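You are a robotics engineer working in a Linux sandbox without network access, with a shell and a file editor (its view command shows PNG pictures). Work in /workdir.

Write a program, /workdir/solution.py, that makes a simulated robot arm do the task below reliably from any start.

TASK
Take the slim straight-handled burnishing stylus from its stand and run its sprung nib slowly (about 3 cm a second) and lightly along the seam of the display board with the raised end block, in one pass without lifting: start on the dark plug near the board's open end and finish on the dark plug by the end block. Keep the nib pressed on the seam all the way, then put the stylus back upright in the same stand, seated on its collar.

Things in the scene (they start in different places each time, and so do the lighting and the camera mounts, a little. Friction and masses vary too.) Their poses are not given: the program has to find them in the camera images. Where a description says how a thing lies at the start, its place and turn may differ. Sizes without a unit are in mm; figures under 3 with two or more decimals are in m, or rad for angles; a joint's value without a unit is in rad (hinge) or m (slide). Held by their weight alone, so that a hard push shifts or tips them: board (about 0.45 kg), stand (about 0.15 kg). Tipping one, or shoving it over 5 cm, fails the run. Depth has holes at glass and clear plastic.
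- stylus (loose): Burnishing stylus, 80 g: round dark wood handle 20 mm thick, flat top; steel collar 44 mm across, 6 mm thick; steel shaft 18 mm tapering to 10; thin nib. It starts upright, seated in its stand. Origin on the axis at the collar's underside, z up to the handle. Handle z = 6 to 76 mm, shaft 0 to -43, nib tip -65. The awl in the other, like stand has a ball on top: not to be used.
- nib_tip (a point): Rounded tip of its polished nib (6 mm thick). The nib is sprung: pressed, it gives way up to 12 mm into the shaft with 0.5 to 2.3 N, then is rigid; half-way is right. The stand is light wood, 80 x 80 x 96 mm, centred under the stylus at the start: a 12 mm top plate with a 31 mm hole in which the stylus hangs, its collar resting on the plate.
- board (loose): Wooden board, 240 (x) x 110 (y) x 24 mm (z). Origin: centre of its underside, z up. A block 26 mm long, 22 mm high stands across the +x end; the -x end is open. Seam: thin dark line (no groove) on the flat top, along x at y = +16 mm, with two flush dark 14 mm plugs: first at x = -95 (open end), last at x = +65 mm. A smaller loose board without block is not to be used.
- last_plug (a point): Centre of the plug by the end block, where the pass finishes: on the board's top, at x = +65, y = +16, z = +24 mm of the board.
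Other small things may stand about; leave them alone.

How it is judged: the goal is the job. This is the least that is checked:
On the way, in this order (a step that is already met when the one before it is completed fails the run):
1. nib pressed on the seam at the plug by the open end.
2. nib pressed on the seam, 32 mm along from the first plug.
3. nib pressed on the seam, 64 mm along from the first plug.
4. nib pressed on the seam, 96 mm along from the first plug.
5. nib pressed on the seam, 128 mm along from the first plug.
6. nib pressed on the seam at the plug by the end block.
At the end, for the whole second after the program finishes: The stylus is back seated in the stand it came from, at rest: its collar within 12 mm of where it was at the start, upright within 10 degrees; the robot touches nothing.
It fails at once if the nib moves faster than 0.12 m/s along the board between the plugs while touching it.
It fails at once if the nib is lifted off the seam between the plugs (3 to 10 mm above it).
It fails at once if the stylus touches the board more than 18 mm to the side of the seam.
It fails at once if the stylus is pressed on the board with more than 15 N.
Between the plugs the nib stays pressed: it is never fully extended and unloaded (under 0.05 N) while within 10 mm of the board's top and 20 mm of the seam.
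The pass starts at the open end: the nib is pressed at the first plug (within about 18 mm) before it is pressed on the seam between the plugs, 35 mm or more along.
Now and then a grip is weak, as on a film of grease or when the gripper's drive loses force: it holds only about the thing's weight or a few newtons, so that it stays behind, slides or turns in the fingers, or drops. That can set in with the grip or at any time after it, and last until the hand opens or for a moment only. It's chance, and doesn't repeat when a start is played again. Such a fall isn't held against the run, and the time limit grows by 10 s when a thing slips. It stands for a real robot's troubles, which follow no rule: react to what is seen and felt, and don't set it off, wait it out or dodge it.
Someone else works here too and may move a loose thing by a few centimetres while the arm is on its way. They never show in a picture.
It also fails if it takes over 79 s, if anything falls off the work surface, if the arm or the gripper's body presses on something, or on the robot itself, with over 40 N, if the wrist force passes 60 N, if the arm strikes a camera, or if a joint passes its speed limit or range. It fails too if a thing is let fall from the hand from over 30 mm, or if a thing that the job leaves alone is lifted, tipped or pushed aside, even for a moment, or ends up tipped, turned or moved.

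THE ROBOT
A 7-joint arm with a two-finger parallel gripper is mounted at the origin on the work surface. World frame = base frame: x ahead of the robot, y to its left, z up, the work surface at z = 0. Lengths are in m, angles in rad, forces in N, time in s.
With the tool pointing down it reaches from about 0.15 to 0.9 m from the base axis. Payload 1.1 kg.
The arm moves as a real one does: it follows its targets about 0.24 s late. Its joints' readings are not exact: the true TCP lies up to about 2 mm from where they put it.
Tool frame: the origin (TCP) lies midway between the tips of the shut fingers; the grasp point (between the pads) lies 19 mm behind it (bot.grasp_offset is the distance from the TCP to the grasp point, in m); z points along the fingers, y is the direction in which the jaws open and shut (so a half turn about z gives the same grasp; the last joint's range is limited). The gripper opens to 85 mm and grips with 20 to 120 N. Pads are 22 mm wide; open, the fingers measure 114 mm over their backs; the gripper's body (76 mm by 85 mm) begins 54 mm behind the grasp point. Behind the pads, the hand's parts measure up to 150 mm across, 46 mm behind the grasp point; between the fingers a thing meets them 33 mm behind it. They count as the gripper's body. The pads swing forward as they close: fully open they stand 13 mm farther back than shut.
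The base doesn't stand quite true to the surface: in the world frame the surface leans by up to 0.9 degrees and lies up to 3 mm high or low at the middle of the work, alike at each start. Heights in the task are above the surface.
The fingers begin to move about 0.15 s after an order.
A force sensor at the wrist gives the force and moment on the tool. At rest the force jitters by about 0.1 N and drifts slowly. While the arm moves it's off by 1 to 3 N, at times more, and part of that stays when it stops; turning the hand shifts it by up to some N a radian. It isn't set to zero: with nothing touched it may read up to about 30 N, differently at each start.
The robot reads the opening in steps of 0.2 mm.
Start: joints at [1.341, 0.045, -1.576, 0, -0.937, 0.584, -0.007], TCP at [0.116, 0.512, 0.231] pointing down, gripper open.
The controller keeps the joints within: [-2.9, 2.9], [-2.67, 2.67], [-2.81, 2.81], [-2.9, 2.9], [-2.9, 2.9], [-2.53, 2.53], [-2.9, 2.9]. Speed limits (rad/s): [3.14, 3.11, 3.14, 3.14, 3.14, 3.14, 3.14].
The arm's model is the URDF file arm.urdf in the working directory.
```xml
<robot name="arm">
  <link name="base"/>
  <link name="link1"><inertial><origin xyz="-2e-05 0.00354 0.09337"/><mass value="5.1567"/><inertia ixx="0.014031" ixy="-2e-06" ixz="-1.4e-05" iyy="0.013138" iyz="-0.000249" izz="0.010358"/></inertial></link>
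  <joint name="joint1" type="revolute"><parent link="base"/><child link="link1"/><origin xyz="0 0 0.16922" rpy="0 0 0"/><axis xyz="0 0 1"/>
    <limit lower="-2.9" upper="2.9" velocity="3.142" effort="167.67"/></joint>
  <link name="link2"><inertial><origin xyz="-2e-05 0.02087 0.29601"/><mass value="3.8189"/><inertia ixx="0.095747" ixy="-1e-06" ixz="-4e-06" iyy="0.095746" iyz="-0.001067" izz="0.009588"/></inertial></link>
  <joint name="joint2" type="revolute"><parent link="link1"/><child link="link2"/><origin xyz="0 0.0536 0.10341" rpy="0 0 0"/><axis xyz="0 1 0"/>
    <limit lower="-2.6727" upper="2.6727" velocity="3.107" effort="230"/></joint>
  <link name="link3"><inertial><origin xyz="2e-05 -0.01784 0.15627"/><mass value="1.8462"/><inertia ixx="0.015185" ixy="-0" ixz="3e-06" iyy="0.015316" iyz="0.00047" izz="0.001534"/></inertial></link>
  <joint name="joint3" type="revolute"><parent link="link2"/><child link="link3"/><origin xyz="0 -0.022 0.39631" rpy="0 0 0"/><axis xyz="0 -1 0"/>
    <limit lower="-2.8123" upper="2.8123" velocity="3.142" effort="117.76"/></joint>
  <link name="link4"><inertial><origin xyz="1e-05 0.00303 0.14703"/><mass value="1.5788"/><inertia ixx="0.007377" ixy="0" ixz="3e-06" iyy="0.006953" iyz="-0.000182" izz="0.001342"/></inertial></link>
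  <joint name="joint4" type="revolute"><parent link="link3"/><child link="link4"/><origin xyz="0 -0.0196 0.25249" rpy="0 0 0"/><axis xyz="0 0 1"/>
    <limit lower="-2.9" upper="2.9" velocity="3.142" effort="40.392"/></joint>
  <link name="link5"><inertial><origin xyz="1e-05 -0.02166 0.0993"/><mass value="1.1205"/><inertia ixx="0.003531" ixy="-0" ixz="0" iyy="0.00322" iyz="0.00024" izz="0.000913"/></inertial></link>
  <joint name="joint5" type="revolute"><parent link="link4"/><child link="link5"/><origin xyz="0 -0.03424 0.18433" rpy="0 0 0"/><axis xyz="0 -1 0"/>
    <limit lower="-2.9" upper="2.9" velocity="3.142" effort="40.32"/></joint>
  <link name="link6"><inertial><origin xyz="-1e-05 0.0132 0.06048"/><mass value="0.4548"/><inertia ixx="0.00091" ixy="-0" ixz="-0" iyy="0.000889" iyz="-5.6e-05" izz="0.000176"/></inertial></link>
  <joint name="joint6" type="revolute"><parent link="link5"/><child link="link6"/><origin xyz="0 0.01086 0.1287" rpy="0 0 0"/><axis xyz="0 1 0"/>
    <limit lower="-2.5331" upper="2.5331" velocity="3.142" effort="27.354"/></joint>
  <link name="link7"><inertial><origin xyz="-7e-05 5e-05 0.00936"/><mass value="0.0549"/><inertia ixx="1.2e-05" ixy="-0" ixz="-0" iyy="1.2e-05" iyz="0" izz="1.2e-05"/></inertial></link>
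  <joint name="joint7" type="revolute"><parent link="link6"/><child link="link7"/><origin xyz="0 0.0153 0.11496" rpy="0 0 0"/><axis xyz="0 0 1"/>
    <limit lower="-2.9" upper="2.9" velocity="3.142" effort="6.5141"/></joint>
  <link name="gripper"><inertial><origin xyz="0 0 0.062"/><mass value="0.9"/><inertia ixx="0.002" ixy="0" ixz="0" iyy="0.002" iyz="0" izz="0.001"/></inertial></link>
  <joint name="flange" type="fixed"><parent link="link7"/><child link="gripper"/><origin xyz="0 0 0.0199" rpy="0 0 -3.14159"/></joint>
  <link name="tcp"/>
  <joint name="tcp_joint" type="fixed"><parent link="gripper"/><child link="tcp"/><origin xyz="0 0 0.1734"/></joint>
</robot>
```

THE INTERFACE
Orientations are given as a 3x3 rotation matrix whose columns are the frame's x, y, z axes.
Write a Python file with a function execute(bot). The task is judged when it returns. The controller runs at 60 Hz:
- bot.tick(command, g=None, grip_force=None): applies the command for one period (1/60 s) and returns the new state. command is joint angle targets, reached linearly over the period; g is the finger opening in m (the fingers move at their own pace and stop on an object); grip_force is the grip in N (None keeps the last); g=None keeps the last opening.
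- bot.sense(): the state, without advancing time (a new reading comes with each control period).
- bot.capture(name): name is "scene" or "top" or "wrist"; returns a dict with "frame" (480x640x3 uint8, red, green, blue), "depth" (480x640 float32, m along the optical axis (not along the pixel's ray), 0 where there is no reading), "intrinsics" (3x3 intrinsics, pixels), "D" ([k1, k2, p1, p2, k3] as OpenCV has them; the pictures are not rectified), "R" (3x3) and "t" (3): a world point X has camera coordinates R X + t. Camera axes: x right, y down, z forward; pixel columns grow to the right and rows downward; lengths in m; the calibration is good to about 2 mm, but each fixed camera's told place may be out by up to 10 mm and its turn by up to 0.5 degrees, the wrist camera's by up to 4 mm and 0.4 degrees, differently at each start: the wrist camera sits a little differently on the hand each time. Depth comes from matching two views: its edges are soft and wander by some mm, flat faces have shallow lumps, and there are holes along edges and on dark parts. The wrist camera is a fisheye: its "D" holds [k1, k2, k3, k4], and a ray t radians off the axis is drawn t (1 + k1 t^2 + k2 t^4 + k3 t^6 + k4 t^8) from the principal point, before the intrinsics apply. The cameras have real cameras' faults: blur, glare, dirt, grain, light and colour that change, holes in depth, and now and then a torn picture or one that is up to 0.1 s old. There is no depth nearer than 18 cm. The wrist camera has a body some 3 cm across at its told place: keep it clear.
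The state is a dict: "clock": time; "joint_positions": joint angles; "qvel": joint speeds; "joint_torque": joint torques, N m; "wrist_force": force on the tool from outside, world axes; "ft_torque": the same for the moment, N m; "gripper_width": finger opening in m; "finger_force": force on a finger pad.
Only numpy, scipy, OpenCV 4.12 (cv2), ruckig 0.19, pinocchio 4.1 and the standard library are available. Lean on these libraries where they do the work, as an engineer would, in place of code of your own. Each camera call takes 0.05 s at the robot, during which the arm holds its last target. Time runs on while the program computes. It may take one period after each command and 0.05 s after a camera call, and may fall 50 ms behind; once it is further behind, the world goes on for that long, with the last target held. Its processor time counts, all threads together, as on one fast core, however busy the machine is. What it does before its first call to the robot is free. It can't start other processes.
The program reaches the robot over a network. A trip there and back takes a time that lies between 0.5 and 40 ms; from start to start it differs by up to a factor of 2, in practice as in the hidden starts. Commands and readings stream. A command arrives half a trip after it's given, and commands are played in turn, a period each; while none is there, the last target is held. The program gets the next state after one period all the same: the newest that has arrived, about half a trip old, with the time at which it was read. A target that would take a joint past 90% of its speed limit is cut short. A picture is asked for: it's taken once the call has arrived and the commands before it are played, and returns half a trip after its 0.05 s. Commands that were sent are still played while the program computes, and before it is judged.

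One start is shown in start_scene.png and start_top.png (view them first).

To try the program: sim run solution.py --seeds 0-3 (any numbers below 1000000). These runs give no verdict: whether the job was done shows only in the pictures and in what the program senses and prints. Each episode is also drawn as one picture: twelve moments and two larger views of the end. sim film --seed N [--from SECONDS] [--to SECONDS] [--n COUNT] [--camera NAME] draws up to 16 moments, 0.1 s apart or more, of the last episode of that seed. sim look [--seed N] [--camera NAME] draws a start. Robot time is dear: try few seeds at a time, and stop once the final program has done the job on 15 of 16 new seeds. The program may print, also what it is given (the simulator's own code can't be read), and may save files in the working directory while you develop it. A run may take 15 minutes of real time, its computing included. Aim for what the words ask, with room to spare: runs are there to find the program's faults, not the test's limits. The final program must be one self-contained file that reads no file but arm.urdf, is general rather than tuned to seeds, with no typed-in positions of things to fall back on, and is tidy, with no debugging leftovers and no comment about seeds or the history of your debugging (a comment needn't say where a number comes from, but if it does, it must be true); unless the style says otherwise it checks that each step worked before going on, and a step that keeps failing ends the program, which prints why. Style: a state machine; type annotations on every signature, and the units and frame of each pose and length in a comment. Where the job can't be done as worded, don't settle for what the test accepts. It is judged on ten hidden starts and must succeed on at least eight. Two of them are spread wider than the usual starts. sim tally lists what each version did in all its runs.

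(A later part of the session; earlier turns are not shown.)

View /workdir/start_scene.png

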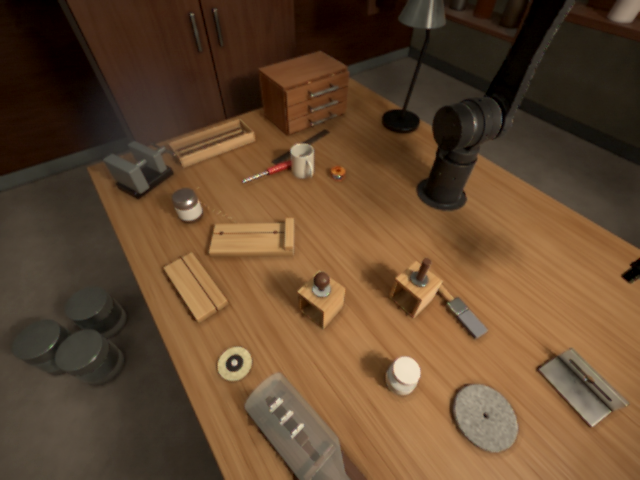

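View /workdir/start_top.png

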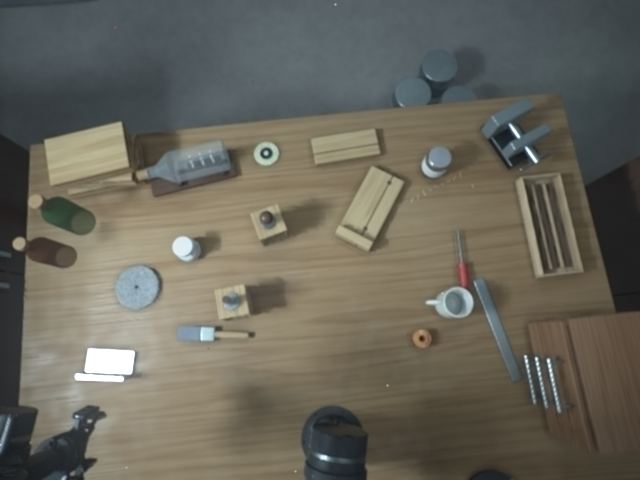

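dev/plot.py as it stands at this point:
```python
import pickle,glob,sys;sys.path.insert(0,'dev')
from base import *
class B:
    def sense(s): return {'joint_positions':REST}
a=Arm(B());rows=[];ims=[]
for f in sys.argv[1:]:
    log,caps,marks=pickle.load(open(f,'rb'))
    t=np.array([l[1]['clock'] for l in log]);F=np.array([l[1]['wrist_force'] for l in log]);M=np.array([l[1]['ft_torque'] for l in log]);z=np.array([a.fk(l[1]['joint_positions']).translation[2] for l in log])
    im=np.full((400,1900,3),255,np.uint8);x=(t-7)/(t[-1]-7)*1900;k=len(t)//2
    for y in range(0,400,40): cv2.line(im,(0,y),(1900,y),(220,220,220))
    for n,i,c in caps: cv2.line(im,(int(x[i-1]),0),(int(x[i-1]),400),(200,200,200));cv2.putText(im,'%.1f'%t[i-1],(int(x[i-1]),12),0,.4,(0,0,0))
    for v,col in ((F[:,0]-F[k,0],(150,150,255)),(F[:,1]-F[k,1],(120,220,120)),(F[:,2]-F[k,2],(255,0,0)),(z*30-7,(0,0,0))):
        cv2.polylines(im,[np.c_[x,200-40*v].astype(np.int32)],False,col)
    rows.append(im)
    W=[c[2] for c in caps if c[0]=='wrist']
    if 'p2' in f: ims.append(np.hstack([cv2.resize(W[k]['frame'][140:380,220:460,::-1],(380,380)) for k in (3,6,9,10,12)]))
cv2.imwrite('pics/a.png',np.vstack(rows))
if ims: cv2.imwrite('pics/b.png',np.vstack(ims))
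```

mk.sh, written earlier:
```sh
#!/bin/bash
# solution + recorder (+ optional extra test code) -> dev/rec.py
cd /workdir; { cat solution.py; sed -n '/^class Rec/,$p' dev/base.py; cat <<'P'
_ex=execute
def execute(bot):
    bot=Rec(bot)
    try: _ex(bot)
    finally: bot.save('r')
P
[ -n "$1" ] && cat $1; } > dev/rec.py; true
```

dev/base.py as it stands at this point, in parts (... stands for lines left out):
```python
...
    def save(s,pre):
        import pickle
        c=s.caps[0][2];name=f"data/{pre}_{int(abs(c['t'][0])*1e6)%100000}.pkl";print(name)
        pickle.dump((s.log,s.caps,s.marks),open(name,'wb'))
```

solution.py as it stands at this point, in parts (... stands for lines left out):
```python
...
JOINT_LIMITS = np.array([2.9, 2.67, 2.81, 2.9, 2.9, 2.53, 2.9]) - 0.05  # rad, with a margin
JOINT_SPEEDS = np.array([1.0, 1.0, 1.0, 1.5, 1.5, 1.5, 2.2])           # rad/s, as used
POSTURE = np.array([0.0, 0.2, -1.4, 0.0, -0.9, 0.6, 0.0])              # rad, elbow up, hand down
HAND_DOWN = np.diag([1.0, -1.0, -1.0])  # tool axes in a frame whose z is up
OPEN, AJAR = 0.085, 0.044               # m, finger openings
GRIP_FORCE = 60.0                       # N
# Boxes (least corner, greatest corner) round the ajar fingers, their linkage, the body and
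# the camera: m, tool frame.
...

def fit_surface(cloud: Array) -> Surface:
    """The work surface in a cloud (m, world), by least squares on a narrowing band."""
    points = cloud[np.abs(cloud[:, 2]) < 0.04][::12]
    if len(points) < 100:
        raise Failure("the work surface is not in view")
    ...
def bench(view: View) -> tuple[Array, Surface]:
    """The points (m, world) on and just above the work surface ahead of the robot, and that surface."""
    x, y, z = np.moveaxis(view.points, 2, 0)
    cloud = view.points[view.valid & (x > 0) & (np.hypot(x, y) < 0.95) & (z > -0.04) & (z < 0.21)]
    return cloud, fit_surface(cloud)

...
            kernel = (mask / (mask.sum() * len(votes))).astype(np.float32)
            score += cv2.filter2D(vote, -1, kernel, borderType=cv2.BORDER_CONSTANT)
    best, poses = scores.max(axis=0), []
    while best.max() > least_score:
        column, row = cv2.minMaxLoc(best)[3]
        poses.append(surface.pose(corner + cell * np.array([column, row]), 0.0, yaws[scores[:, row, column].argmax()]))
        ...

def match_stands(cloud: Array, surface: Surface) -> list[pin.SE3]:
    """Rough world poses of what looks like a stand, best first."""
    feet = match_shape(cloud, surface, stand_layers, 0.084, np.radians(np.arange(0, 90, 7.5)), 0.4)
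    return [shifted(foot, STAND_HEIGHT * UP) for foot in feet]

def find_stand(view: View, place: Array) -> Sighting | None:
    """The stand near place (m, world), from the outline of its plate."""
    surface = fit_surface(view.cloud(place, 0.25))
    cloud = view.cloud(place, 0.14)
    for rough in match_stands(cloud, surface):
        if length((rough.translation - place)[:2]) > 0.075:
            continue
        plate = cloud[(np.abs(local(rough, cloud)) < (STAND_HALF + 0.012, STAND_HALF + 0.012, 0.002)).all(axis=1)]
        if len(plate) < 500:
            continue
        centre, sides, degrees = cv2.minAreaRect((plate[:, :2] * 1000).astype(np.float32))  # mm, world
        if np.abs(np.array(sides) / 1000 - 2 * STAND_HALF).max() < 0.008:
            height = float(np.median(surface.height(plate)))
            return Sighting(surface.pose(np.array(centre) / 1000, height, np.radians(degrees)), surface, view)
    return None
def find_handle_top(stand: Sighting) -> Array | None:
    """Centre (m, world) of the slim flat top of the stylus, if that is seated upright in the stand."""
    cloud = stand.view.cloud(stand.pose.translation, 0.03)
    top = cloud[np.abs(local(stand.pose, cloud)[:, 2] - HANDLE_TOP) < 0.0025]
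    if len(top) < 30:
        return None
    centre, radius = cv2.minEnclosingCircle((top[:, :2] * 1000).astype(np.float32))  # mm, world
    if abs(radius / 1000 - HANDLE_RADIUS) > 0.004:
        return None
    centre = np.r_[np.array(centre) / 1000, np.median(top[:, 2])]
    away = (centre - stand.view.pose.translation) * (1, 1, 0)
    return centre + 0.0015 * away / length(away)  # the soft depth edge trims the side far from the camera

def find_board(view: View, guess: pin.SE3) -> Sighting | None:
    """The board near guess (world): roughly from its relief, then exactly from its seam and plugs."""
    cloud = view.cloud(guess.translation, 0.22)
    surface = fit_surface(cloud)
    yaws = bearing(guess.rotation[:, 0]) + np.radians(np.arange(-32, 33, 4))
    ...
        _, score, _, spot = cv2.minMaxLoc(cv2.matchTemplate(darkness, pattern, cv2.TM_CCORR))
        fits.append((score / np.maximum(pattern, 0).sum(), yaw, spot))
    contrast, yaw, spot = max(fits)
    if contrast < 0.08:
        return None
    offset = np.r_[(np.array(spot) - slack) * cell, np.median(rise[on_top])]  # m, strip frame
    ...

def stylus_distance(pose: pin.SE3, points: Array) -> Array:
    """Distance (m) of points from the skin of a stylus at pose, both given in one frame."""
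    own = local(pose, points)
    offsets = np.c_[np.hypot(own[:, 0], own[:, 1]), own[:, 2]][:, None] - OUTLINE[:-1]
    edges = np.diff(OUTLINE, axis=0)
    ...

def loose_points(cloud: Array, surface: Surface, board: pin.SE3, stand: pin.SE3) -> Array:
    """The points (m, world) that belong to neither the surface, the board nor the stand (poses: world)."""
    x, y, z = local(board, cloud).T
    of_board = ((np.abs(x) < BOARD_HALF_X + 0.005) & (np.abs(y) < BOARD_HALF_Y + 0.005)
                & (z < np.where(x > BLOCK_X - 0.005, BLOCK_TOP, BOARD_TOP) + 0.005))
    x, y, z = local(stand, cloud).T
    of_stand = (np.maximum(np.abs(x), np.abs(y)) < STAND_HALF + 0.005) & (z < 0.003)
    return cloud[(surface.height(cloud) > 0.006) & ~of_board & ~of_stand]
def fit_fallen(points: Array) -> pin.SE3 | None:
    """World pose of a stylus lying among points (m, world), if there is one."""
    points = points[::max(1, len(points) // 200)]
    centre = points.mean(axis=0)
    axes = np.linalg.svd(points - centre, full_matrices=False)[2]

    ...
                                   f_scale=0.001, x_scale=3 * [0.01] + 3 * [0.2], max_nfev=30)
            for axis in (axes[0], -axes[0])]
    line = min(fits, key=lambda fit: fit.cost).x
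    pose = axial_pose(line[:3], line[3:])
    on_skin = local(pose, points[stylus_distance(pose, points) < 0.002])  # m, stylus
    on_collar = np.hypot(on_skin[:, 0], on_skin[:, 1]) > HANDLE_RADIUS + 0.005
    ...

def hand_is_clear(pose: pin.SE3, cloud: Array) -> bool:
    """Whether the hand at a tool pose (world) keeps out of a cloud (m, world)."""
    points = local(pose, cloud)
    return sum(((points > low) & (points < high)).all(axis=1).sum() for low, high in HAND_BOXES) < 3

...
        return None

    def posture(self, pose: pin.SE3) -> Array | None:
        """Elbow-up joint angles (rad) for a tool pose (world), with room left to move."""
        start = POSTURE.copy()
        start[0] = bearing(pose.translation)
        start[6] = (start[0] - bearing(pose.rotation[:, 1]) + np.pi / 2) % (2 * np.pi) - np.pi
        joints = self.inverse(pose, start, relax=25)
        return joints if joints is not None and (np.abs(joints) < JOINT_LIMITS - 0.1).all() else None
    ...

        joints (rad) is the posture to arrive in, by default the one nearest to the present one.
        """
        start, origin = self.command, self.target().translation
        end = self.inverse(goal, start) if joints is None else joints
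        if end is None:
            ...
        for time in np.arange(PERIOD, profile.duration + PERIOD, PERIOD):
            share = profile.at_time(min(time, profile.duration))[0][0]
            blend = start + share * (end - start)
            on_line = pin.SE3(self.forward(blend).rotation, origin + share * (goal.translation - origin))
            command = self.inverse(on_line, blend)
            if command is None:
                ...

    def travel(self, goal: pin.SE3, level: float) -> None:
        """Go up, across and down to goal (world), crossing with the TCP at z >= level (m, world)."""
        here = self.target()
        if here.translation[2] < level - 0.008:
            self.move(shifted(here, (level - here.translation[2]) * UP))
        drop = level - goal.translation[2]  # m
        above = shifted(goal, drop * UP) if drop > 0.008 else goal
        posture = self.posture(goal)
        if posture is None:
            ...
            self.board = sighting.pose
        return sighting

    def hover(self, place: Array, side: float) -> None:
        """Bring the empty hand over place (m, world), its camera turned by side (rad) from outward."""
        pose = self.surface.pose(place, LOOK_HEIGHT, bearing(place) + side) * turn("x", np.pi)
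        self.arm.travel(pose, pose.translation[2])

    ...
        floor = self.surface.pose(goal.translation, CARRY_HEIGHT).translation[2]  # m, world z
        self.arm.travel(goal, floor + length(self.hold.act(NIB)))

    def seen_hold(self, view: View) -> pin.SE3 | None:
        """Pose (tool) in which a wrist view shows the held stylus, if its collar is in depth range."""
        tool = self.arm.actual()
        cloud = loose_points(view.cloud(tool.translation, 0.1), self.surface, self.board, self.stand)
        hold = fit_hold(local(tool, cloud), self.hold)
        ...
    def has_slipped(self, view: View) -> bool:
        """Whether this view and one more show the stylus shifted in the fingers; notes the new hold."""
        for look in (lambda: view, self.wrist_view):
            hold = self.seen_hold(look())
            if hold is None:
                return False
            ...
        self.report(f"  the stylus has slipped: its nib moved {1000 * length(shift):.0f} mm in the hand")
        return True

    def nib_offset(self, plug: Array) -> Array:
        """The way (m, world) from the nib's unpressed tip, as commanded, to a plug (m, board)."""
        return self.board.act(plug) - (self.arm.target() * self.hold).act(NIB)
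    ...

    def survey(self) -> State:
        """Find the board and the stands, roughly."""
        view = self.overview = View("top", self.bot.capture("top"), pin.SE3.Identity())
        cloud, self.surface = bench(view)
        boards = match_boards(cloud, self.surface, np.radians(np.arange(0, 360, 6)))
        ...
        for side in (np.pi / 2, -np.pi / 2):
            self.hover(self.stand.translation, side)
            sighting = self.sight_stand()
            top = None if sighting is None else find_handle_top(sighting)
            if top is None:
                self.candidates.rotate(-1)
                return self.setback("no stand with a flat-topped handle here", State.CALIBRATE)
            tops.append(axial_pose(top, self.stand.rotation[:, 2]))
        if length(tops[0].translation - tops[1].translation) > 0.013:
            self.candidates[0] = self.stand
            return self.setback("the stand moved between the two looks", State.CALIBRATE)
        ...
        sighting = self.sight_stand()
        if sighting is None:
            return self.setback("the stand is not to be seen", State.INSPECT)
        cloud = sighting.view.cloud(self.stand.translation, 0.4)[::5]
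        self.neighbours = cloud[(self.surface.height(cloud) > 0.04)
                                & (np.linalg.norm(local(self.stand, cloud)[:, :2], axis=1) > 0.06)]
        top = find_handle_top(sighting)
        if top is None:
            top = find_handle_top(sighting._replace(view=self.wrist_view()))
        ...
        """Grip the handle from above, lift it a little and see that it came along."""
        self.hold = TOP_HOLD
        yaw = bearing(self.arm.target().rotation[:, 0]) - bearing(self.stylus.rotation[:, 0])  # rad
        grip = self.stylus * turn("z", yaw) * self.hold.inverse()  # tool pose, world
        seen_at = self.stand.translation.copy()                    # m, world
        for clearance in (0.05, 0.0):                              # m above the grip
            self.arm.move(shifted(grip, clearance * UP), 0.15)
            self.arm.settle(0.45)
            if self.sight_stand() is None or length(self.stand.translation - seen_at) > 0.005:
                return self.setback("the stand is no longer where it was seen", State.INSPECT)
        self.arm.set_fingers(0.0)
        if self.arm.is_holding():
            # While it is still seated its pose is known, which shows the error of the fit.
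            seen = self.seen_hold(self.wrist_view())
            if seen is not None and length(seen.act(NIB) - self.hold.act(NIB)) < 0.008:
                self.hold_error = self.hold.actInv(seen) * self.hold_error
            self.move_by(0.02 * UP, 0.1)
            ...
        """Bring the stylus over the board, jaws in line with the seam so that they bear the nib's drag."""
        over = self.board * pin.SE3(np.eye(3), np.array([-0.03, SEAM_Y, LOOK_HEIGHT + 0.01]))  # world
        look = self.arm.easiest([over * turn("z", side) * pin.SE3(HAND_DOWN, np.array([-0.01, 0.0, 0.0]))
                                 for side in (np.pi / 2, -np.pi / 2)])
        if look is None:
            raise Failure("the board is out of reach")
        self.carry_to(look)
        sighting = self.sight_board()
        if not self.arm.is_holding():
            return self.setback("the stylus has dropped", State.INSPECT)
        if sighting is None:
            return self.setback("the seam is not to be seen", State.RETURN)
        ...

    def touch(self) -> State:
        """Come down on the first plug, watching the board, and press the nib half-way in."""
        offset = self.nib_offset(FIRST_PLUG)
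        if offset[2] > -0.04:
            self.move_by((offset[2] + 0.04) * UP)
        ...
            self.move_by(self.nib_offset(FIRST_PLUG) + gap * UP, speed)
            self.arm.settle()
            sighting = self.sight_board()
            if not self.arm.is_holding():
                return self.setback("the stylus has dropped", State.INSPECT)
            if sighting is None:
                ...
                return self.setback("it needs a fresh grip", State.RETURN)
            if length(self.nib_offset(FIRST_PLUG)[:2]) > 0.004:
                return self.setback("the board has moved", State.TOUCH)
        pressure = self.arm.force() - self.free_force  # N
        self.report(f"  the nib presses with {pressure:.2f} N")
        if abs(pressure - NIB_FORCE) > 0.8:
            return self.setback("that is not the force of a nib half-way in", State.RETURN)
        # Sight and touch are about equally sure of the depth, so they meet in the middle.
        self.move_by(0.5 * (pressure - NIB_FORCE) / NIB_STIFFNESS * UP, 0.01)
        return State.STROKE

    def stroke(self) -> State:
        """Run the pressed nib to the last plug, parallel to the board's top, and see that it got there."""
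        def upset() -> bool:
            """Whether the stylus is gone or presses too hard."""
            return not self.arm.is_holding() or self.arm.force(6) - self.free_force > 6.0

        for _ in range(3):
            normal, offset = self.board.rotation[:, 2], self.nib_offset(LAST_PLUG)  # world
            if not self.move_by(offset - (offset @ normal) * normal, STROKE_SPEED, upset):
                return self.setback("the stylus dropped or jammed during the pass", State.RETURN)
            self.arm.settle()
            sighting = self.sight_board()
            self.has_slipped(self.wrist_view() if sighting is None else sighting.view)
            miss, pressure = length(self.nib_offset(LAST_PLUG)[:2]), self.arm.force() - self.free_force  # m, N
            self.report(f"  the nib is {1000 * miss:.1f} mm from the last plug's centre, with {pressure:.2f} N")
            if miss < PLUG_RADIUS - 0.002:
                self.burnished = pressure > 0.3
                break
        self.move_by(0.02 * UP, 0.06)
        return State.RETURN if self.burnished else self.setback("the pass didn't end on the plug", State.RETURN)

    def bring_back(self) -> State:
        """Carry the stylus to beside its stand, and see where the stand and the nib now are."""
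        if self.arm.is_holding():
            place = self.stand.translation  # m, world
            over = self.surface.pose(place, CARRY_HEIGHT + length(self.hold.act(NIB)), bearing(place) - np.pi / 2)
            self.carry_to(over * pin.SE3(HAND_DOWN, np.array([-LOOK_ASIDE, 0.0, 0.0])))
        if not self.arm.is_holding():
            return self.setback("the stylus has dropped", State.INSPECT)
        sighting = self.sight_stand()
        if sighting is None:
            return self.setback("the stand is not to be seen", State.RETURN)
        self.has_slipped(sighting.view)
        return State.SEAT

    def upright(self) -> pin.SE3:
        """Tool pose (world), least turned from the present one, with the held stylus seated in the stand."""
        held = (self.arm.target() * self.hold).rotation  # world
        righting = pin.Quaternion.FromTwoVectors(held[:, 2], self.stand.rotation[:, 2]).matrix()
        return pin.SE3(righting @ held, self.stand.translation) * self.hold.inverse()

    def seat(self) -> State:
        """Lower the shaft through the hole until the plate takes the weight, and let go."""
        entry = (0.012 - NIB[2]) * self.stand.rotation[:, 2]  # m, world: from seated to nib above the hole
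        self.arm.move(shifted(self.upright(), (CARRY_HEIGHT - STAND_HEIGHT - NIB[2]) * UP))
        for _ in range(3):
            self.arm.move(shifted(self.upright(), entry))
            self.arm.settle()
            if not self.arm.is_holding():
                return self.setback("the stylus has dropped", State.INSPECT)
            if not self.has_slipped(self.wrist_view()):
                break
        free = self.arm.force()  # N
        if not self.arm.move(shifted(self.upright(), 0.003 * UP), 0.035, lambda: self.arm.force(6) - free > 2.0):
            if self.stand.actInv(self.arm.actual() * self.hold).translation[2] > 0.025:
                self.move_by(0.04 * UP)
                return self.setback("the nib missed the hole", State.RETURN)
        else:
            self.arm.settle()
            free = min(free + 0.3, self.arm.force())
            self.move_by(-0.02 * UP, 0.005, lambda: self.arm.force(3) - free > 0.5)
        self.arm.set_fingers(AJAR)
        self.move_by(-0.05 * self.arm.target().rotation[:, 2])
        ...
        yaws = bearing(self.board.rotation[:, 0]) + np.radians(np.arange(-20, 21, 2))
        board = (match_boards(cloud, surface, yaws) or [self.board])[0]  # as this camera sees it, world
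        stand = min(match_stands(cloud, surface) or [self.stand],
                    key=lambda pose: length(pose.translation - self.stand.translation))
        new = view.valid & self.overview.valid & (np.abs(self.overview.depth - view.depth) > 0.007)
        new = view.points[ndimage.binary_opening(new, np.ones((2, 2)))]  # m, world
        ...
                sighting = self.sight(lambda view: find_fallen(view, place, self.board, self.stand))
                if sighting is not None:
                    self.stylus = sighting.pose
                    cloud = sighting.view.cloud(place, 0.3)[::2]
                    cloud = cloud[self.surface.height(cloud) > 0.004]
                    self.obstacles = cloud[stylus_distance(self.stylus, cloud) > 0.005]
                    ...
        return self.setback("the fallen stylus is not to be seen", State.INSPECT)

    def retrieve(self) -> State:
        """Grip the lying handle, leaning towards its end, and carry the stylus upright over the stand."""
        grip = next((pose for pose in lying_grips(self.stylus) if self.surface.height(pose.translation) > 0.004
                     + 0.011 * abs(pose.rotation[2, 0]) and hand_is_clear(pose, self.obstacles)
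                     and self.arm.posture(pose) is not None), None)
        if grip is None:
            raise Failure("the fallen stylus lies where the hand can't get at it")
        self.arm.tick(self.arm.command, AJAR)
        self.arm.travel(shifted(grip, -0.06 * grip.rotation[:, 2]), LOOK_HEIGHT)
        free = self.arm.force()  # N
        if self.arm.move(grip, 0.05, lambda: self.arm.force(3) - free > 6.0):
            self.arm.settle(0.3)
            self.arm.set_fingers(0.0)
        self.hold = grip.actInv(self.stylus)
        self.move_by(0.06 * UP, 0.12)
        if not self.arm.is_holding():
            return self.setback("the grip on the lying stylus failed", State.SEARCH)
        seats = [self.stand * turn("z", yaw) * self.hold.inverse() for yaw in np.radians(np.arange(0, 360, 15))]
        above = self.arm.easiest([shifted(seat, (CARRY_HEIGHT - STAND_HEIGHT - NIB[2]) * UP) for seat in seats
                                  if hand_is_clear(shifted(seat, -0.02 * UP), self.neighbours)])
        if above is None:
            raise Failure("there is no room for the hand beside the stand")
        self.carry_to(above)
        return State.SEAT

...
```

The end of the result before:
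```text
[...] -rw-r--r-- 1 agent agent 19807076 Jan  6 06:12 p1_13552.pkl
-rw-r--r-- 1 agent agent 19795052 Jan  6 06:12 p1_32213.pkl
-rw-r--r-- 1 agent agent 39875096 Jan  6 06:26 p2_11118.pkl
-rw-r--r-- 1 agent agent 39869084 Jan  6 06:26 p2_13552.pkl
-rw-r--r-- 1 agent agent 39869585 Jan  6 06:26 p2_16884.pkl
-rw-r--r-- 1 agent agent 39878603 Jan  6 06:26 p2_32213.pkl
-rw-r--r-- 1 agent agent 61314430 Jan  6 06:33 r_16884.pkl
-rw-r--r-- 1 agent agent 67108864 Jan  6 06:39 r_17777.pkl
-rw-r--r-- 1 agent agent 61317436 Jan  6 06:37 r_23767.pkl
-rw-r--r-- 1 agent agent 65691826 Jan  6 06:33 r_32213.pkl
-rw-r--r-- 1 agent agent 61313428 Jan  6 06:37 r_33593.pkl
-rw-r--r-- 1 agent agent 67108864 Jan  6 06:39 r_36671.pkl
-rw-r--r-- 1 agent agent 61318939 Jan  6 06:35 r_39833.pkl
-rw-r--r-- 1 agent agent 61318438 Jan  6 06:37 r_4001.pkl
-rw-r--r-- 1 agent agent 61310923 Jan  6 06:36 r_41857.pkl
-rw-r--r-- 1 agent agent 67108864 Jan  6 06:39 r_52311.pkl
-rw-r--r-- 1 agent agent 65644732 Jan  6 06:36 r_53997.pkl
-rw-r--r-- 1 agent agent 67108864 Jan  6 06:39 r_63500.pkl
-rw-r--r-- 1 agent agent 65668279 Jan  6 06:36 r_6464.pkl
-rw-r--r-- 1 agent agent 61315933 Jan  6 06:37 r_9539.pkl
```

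View /workdir/pics/part_0_6.png

```bash
cd /workdir; python3 dev/plot.py data/r_9539.pkl data/r_4001.pkl data/r_23767.pkl
cat > dev/v3.py <<'E'
import pickle,sys,cv2,numpy as np
T=[]
for f in sys.argv[1:]:
    try: log,caps,_=pickle.load(open(f,'rb'))
    except Exception: continue
    T.append(np.vstack([cv2.resize(caps[k][2]['frame'][220:275,305:365,::-1],None,fx=3,fy=3,interpolation=cv2.INTER_CUBIC) for k in (-4,-8,-6)]+[cv2.resize(caps[-1][2]['frame'][185:285,285:385,::-1],(180,180))]))
cv2.imwrite('pics/b.png',np.hstack(T))
E
python3 dev/v3.py data/r_*
```

View /workdir/pics/a.png

View /workdir/pics/b.png

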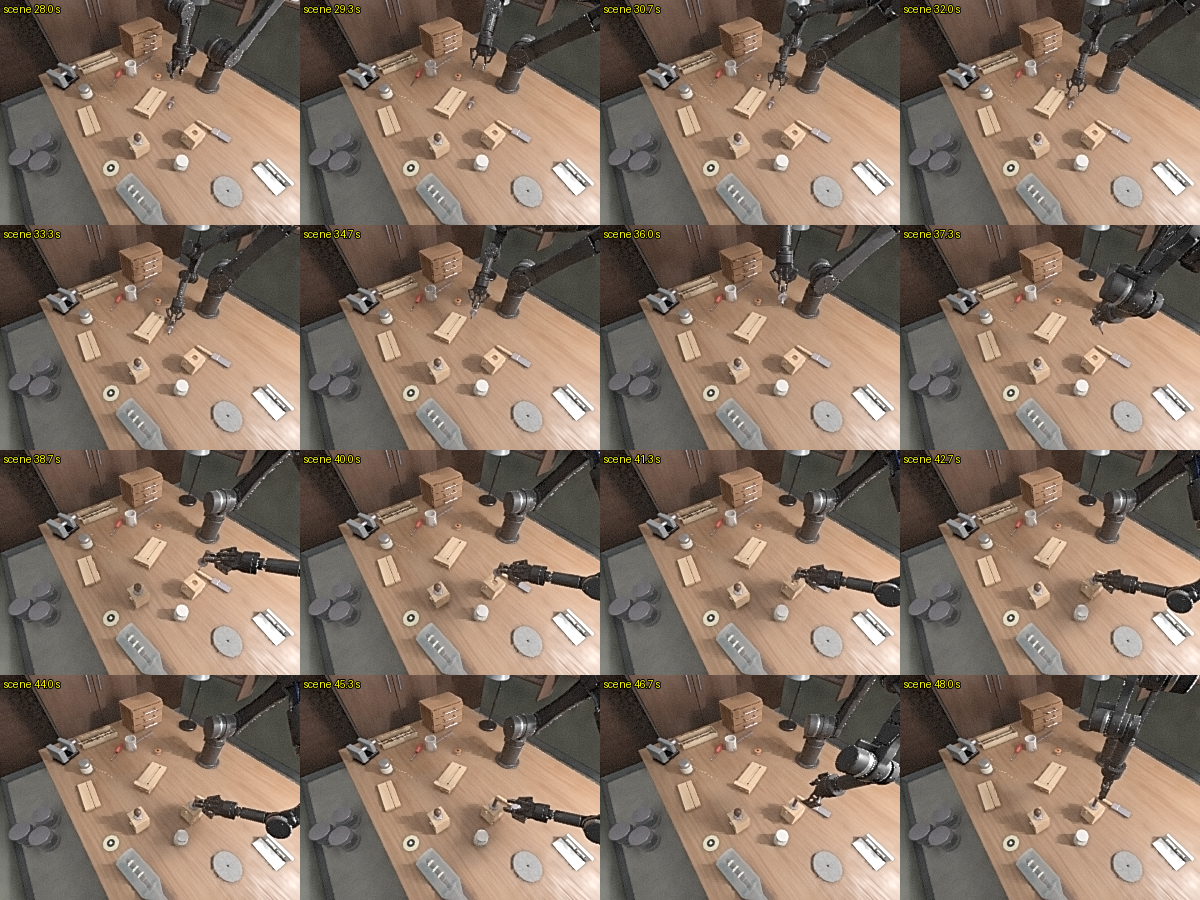

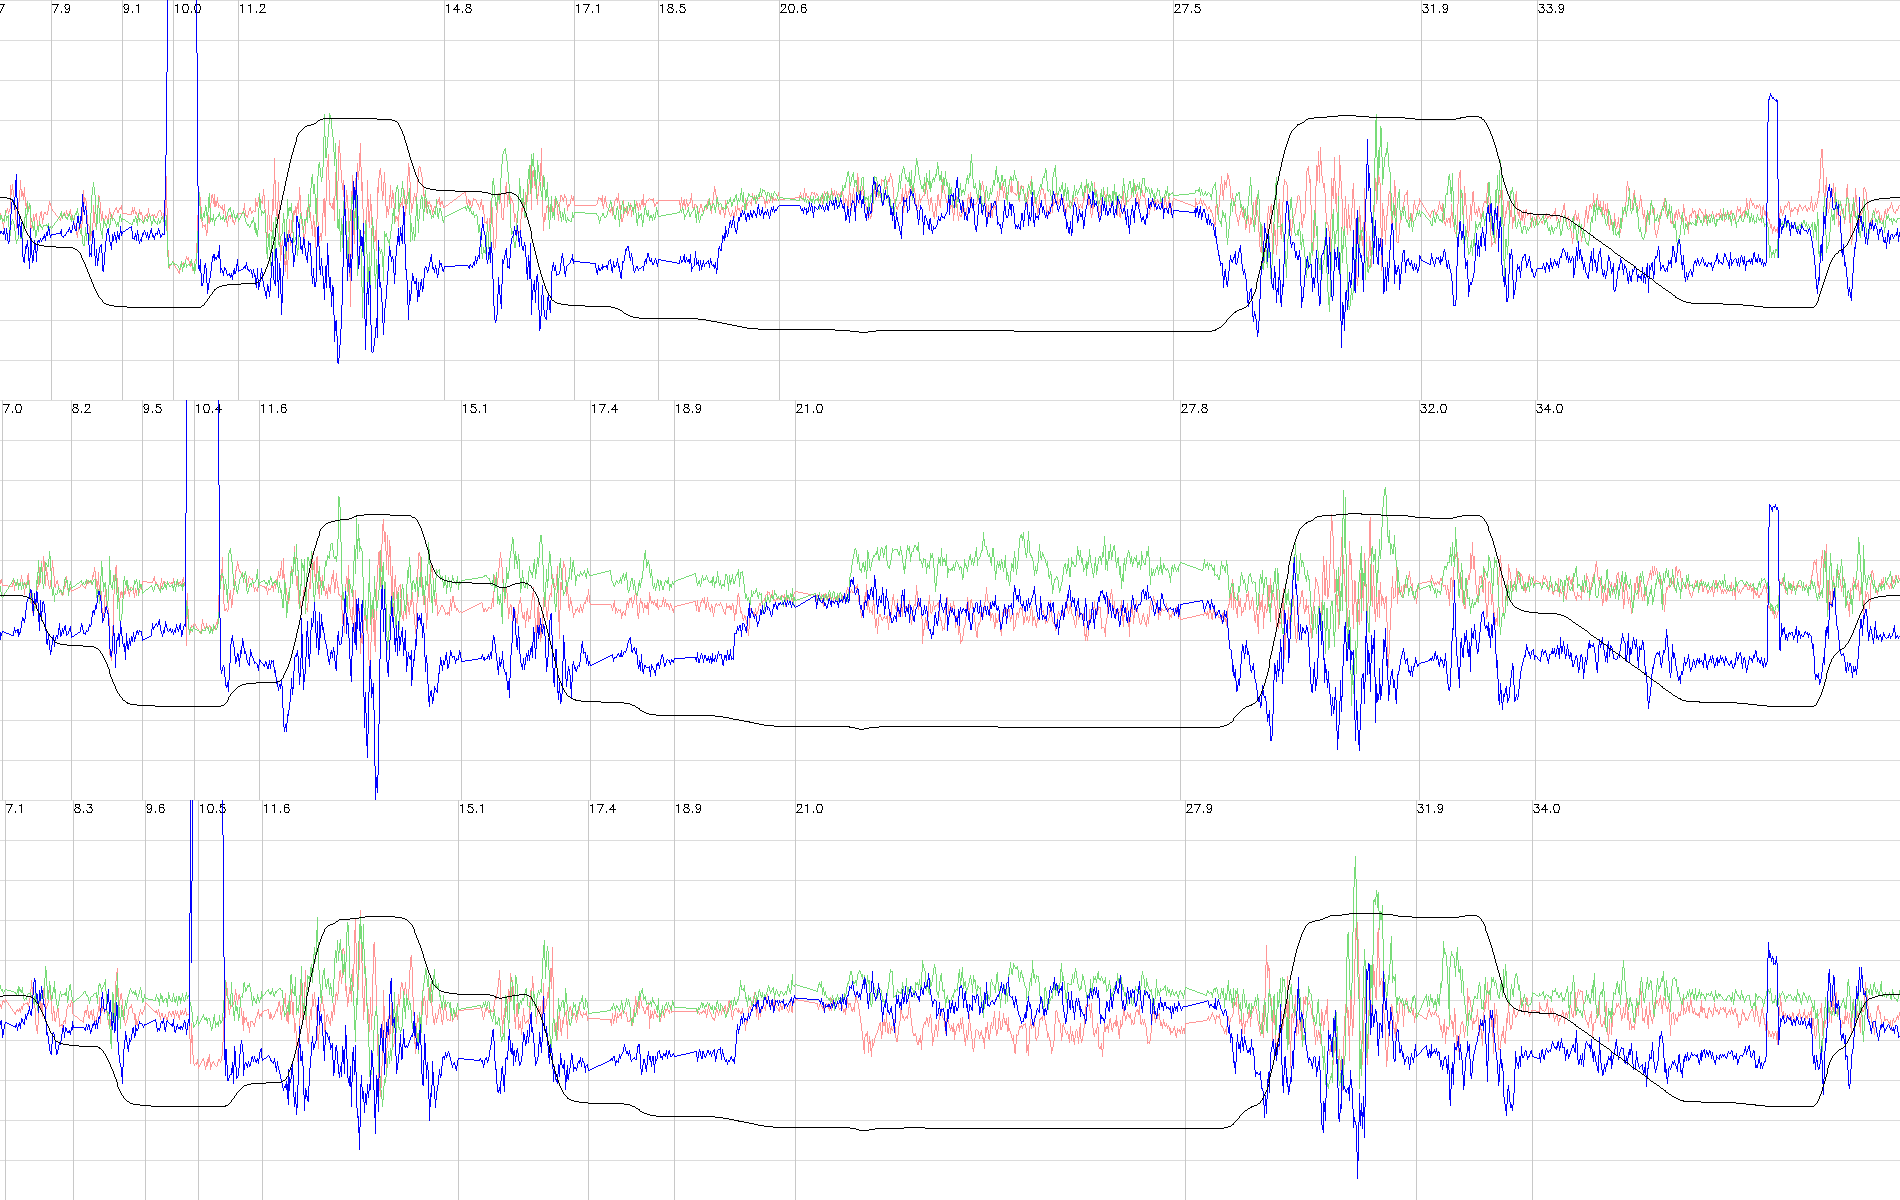

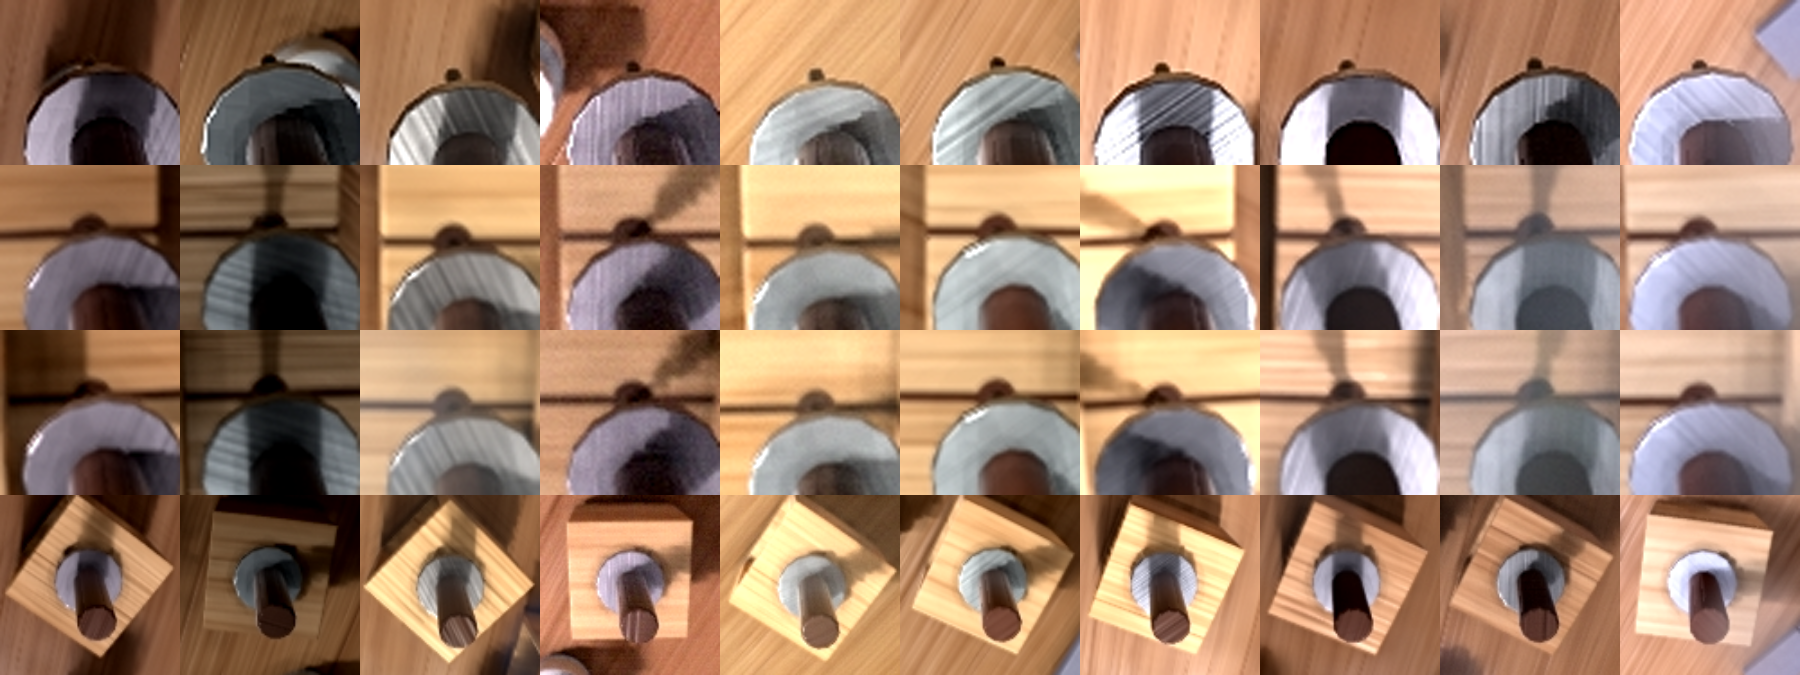

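```bash
cd /workdir; python3 - <<'E'
s=open('solution.py').read()
def rep(a,b):
    global s
    assert s.count(a)==1,a
    s=s.replace(a,b)
def between(a,b,new):
    global s
    i=s.index(a);j=s.index(b,i);s=s[:i]+new+s[j:]
between('    def stroke(','    def bring_back(','''    def stroke(self) -> State:
        """Run the pressed nib to the last plug, parallel to the board's top, and see that it got there.

        The force reads poorly on the move, so a doubt only pauses the pass, with the nib still down.
        """
        width = self.arm.state["gripper_width"]  # m

        def in_doubt() -> bool:
            """Whether the fingers have moved or the nib's force (N) seems out of its sprung range."""
            return abs(self.arm.state["gripper_width"] - width) > 0.001 or not 0.3 < self.pressure() < 3.5

        normal, offset = self.board.rotation[:, 2], self.nib_offset(LAST_PLUG)  # world; m, world
        self.move_by(offset - (offset @ normal) * normal, STROKE_SPEED, in_doubt)
        self.arm.settle()
        if not self.arm.is_holding():
            return self.setback("the stylus has dropped", State.INSPECT)
        sighting = self.sight_board()
        self.has_slipped(self.wrist_view() if sighting is None else sighting.view)
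        ahead, aside, _ = self.nib_offset(LAST_PLUG) @ self.board.rotation  # m, board
        miss = np.hypot(ahead, aside)                                       # m
        self.report(f"  the nib is {1000 * miss:.1f} mm from the last plug's centre, with {self.pressure():.2f} N")
        if miss > 0.7 * PLUG_RADIUS:
            self.trim_pressure()
            self.move_by(aside * self.board.rotation[:, 1], STROKE_SPEED)
            return self.setback("the pass goes on from here", State.STROKE)
        self.burnished = self.pressure() > 0.3  # N
        self.move_by(0.02 * UP, 0.06)
        return State.RETURN if self.burnished else self.setback("the nib was no longer pressed", State.RETURN)

''')
between('        pressure = self.arm.force() - self.free_force  # N','        return State.STROKE','''        self.report(f"  the nib presses with {self.pressure():.2f} N")
        if abs(self.pressure() - NIB_FORCE) > 0.9:  # N
            return self.setback("that is outside the nib's sprung range", State.RETURN)
        self.trim_pressure()
''')
rep('''    # States.
''','''    def pressure(self) -> float:
        """The force (N, world z) with which the nib presses on the board."""
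        return self.arm.force() - self.free_force

    def trim_pressure(self) -> None:
        """Raise or lower the nib by half of what its force asks for: sight and touch are about equally sure."""
        rise = 0.5 * (self.pressure() - NIB_FORCE) / NIB_STIFFNESS  # m, world z
        self.move_by(np.clip(rise, -NIB_PRESS / 2, NIB_PRESS) * UP, 0.01)

    # States.
''')
rep('''        self.arm.move(shifted(self.upright(), (CARRY_HEIGHT - STAND_HEIGHT - NIB[2]) * UP))
''','''        self.poise()
''')
between('        seats = [self.stand * turn','        return State.SEAT','')
between('    def upright(','    def seat(','')
rep('''    def pressure(''','''    def upright(self) -> pin.SE3:
        """Tool pose (world), least turned from the present one, with the held stylus seated in the stand."""
        held = (self.arm.target() * self.hold).rotation  # world
        righting = pin.Quaternion.FromTwoVectors(held[:, 2], self.stand.rotation[:, 2]).matrix()
        return pin.SE3(righting @ held, self.stand.translation) * self.hold.inverse()

    def poise(self) -> None:
        """Bring the held stylus upright over the stand; a hand that must lean comes from a free side."""
        lift = (CARRY_HEIGHT - STAND_HEIGHT - NIB[2]) * UP  # m, world: from seated to carried
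        if -self.hold.rotation[2, 2] > np.cos(np.radians(15)):
            self.arm.move(shifted(self.upright(), lift))
            return
        seats = [self.stand * turn("z", yaw) * self.hold.inverse()
                 for yaw in np.radians(np.arange(0, 360, 15))]  # tool poses, world
        above = self.arm.easiest([shifted(seat, lift) for seat in seats
                                  if hand_is_clear(shifted(seat, -0.02 * UP), self.neighbours)])  # tool pose, world
        if above is None:
            raise Failure("there is no room for the hand beside the stand")
        self.carry_to(above)

    def pressure(''')
# group the moving helpers
i=s.index('    def hover(');j=s.index('    def seen_hold(');blk=s[i:j];s=s[:i]+s[j:]
rep('    def nib_offset(','    # Moving.\n\n'+blk+'    def nib_offset(')
rep('"""Grip the lying handle, leaning towards its end, and carry the stylus upright over the stand."""','"""Grip the lying handle, leaning towards its end, and lift the stylus."""')
rep('''                self.candidates.rotate(-1)
                return self.setback("no stand with a flat-topped handle here", State.CALIBRATE)''','''                self.candidates.popleft()
                return self.setback("no stand with a flat-topped handle here",
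                                    State.CALIBRATE if self.candidates else State.SURVEY)''')
rep('''        view = self.overview = View(''','''        if self.overview is not None:
            self.arm.travel(self.home, LOOK_HEIGHT)
        view = self.overview = View(''')
rep('''with room left to move."""
''','''with room left to move."""
        if length(pose.act(WRIST)[:2]) < WRIST_CLEARANCE:
            return None
''')
rep('''HAND_DOWN = ''','''WRIST = np.array([0.0, 0.0, -0.308])    # m, tool: on the axis of joint 6
WRIST_CLEARANCE = 0.17                  # m that this point keeps from the base's axis
HAND_DOWN = ''')
rep('''.translation[2] > 0.025:''','''.translation[2] > 0.02:  # m, stand z''')
rep('''            free = min(free + 0.3, self.arm.force())
''','''            free = min(free + 0.3, self.arm.force())  # N; a larger rise means that it already rests
''')
rep('''        if not self.arm.is_holding():
            return self.setback("the grip on the lying stylus failed", State.SEARCH)''','''        self.arm.settle(0.3)
        if not self.arm.is_holding():
            return self.setback("the grip on the lying stylus failed", State.SEARCH)''')
between('        grip = next((pose','        if grip is None','''        def feasible(pose: pin.SE3) -> bool:
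            """Whether the hand can take a tool pose (world) without touching the surface or other things."""
            lowest = self.surface.height(pose.translation) - PAD_HALF * abs(pose.rotation[2, 0])  # m, height
            return lowest > 0.004 and hand_is_clear(pose, self.obstacles) and self.arm.posture(pose) is not None

        grip = next(filter(feasible, lying_grips(self.stylus)), None)  # tool pose, world
''')
rep('GRIP_FORCE = 60.0 ','PAD_HALF = 0.011                        # m, half a pad\'s width along tool x\nGRIP_FORCE = 60.0 ')
# units and frames
for a,c in [('    points = cloud[np.abs(cloud[:, 2]) < 0.04][::12]','m, world'),
('& (z > -0.04) & (z < 0.21)]','m, world'),
('        if length((rough.translation - place)[:2]) > 0.075:','m'),
('2 * STAND_HALF).max() < 0.008:','m'),
('            height = float(np.median(surface.height(plate)))','m'),
('- HANDLE_TOP) < 0.0025]','m, world'),
('- HANDLE_RADIUS) > 0.004:','m'),
('np.median(top[:, 2])]','m, world'),
('    cloud = view.cloud(place, 0.14)','m, world'),
('    cloud = view.cloud(guess.translation, 0.22)','m, world'),
('    x, y, z = local(board, cloud).T','m, board'),
('    x, y, z = local(stand, cloud).T','m, stand'),
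('    own = local(pose, points)','m, stylus'),
('    pose = axial_pose(line[:3], line[3:])','world'),
('    centre = points.mean(axis=0)','m, world'),
('    points = local(pose, cloud)','m, tool'),
('self.command, self.target().translation','rad; m, world'),
('        here = self.target()','tool pose, world'),
('if drop > 0.008 else goal','tool pose, world'),
('(goal.translation - origin))','world'),
('bearing(place) + side) * turn("x", np.pi)','tool pose, world'),
('            hold = self.seen_hold(look())','tool'),
('        tool = self.arm.actual()','world'),
('tops[1].translation) > 0.013:','m'),
('            seen = self.seen_hold(self.wrist_view())','tool'),
('self.hold.act(NIB)) < 0.008:','m'),
('- seen_at) > 0.005:','m'),
('        offset = self.nib_offset(FIRST_PLUG)','m, world'),
('for side in (np.pi / 2, -np.pi / 2)])','tool pose, world'),
('self.stand.translation, 0.4)[::5]','m, world'),
('        top = find_handle_top(sighting)','m, world'),
('else find_handle_top(sighting)','m, world'),
('sighting.view.cloud(place, 0.3)[::2]','m, world'),
('np.radians(np.arange(0, 90, 7.5)), 0.4)','world'),
('length(pose.translation - self.stand.translation))','likewise'),
]: rep(a+'\n',a+'  # '+c+'\n')
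rep('''            over = self.surface.pose(place, CARRY_HEIGHT + length(self.hold.act(NIB)), bearing(place) - np.pi / 2)
''','''            height = CARRY_HEIGHT + length(self.hold.act(NIB))  # m, of the TCP
            over = self.surface.pose(place, height, bearing(place) - np.pi / 2)  # world
''')
open('solution.py','w').write(s)
b=open('dev/base.py').read().replace("pickle.dump((s.log,s.caps,s.marks)","pickle.dump((s.log,s.caps[:1]+s.caps[1:][-26:],s.marks)");open('dev/base.py','w').write(b)
E
awk 'length>120' solution.py
cat > dev/t3.py <<'E'
import pickle,glob
src=open('solution.py').read().replace("    if contrast < 0.08:","    CS.append(contrast)\n    if contrast < 0.08:").replace("    while best.max() > least_score:","    MS.append(best.max())\n    while best.max() > least_score:")
CS=[];MS=[];exec(src);I=pin.SE3.Identity()
for f in sorted(glob.glob('data/r_*')+glob.glob('data/p2*')):
    try: log,caps,_=pickle.load(open(f,'rb'))
    except Exception: continue
    CS.clear();MS.clear();cl,su=bench(View('top',caps[0][2],I));b=match_boards(cl,su,np.radians(np.arange(0,360,6)))[0];match_stands(cl,su)
    for k in ((-13,-11,-9,-7) if 'r_' in f else (7,8,10)): find_board(View('wrist',caps[k][2],I),b)
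    print(f,np.round(MS,2),np.round(CS,2))
E
python3 dev/t3.py
cat > dev/f_slide.py <<'E'
# test only: fingers relax for a moment at one point of the job
_tick=Arm.tick;_rep=Job.report;PLAN={}
def report(self,m):
    _rep(self,m)
    if m=='TAKE' and not PLAN:
        import os
        k=len([f for f in os.listdir('data') if f.startswith('tok')]);open(f'data/tok{os.getpid()}_{self.stand.translation[0]}','w')
        PLAN['mode']=[('CARRY',1.3),('TAKE',0),('RETURN',1.5),('STROKE',2.5)][k%4];print('TEST',PLAN)
    if PLAN and m==PLAN['mode'][0] and 't' not in PLAN: PLAN['t']=self.arm.state['clock']+PLAN['mode'][1]
def tick(self,j,opening=None):
    if 't' in PLAN and not PLAN.get('done') and self.state['clock']>=PLAN['t']:
        if PLAN['mode'][0]=='TAKE':
            if opening==0: opening=.0225;PLAN['done']=1
        else:
            PLAN['n']=PLAN.get('n',0)+1;opening=.0205 if PLAN['n']<=4 else 0.;PLAN['done']=PLAN['n']>4
    _tick(self,j,opening)
Arm.tick=tick;Job.report=report
E
bash dev/mk.sh dev/f_slide.py; for s in 16 17 18 19; do sim run dev/rec.py --seeds $s; done
```

```text
data/p2_11118.pkl [0.87 0.69 0.83 0.73 0.72] [0.57 0.64 0.57]
data/p2_13552.pkl [0.85 0.72 0.82 0.74 0.73] [0.42 0.44 0.39]
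data/p2_16884.pkl [0.86 0.73 0.83 0.79 0.78] [0.55 0.55 0.49]
data/p2_32213.pkl [0.88 0.73 0.86 0.75 0.75] [0.48 0.53 0.5 ]
data/r_16884.pkl [0.86 0.73 0.79 0.78 0.79 0.76] [0.55 0.51 0.43 0.42]
data/r_23767.pkl [0.88 0.76 0.78 0.78 0.78 0.77] [0.56 0.53 0.5  0.5 ]
data/r_32213.pkl [0.88 0.73 0.75 0.73 0.73 0.65] [0.51 0.47 0.41 0.29]
data/r_33593.pkl [0.9  0.69 0.75 0.73 0.73 0.65] [0.49 0.46 0.39 0.32]
data/r_39833.pkl [0.86 0.76 0.76 0.75 0.74 0.63] [0.42 0.42 0.38 0.36]
data/r_4001.pkl [0.82 0.77 0.74 0.73 0.74 0.65] [0.5  0.45 0.37 0.41]
data/r_41857.pkl [0.82 0.76 0.79 0.78 0.77 0.76] [0.5  0.47 0.4  0.36]
data/r_53997.pkl [0.88 0.76 0.73 0.73 0.72 0.64] [0.41 0.35 0.3  0.38]
data/r_6464.pkl [0.89 0.71 0.75 0.75 0.75 0.64] [0.32 0.28 0.25 0.27]
data/r_9539.pkl [0.85 0.7  0.73 0.73 0.73 0.66] [0.49 0.43 0.37 0.38]
seed 16: ran (60.97 s, 2.38 s of it while the program computed)
  peaks (forces smoothed over 0.04 s; joint_speed as a share of its limit): {'wrist_N': 7.35, 'joint_speed': 0.67}; upsets: ['board was moved 20 mm at 14.2 s']
  printed:
      0.0 s  SURVEY
      0.0 s  CALIBRATE
      5.8 s  INSPECT
      6.7 s  TAKE
    TEST {'mode': ('CARRY', 1.3)}
     11.2 s  CARRY
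     14.7 s    the stylus has slipped: its nib moved 15 mm in the hand
     14.7 s    it needs a fresh grip
     14.7 s  RETURN
     17.7 s  SEAT
     25.1 s  INSPECT
     26.3 s  TAKE
     30.8 s  CARRY
     34.2 s  TOUCH
     40.2 s    the nib presses with 1.32 N
     40.9 s  STROKE
     47.1 s    the nib is 1.1 mm from the last plug's centre, with 1.55 N
     48.1 s  RETURN
     51.0 s  SEAT
     58.2 s  INSPECT
     59.4 s  DONE: the seam is burnished and the stylus is seated in its stand
    data/r_67929.pkl
seed 16 drawn, picture: /workdir/pics/film_27_16.png
1 run
seed 17: ran (48.72 s, 2.12 s of it while the program computed)
  peaks (forces smoothed over 0.04 s; joint_speed as a share of its limit): {'wrist_N': 6.09, 'joint_speed': 0.67}
  printed:
      0.0 s  SURVEY
      0.0 s  CALIBRATE
      5.8 s  INSPECT
      6.7 s  TAKE
    TEST {'mode': ('TAKE', 0)}
     11.2 s    the stylus has slipped: its nib moved 14 mm in the hand
     12.4 s    the grip didn't hold
     12.4 s  INSPECT
     13.8 s  TAKE
     18.2 s  CARRY
     22.0 s  TOUCH
     27.8 s    the nib presses with 1.42 N
     28.3 s  STROKE
     34.5 s    the nib is 0.5 mm from the last plug's centre, with 1.45 N
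     35.5 s  RETURN
     38.8 s  SEAT
     45.9 s  INSPECT
     47.2 s  DONE: the seam is burnished and the stylus is seated in its stand
    data/r_3935.pkl
seed 17 drawn, picture: /workdir/pics/film_28_17.png
1 run
seed 18: ran (44.41 s, 2.41 s of it while the program computed)
  peaks (forces smoothed over 0.04 s; joint_speed as a share of its limit): {'wrist_N': 9.26, 'joint_speed': 0.67}; upsets: ['board was moved 35 mm at 16.8 s']
  printed:
      0.0 s  SURVEY
      0.0 s  CALIBRATE
      6.3 s  INSPECT
      7.2 s  TAKE
    TEST {'mode': ('RETURN', 1.5)}
     11.7 s  CARRY
     15.3 s  TOUCH
     17.5 s    the board has moved
     17.5 s  TOUCH
     23.4 s    the nib presses with 1.43 N
     24.0 s  STROKE
     30.2 s    the nib is 1.6 mm from the last plug's centre, with 1.26 N
     31.2 s  RETURN
     34.4 s    the stylus has slipped: its nib moved 14 mm in the hand
     34.4 s  SEAT
     41.7 s  INSPECT
     42.9 s  DONE: the seam is burnished and the stylus is seated in its stand
    data/r_13414.pkl
seed 18 drawn, picture: /workdir/pics/film_29_18.png
1 run
seed 19: ran (43.44 s, 2.33 s of it while the program computed)
  peaks (forces smoothed over 0.04 s; joint_speed as a share of its limit): {'wrist_N': 9.64, 'joint_speed': 0.67}
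  printed:
      0.0 s  SURVEY
      0.0 s  CALIBRATE
      5.5 s  INSPECT
      6.5 s  TAKE
    TEST {'mode': ('STROKE', 2.5)}
     10.9 s  CARRY
     14.3 s  TOUCH
     20.2 s    the nib presses with 1.60 N
     20.9 s  STROKE
     24.1 s    the stylus has slipped: its nib moved 4 mm in the hand
     24.1 s    the nib is 91.4 mm from the last plug's centre, with 0.68 N
     25.4 s    the pass goes on from here
     25.4 s  STROKE
     29.3 s    the nib is 1.3 mm from the last plug's centre, with 0.95 N
     30.3 s  RETURN
     33.5 s  SEAT
     40.6 s  INSPECT
     42.0 s  DONE: the seam is burnished and the stylus is seated in its stand
    data/r_26022.pkl
seed 19 drawn, picture: /workdir/pics/film_30_19.png
1 run
```

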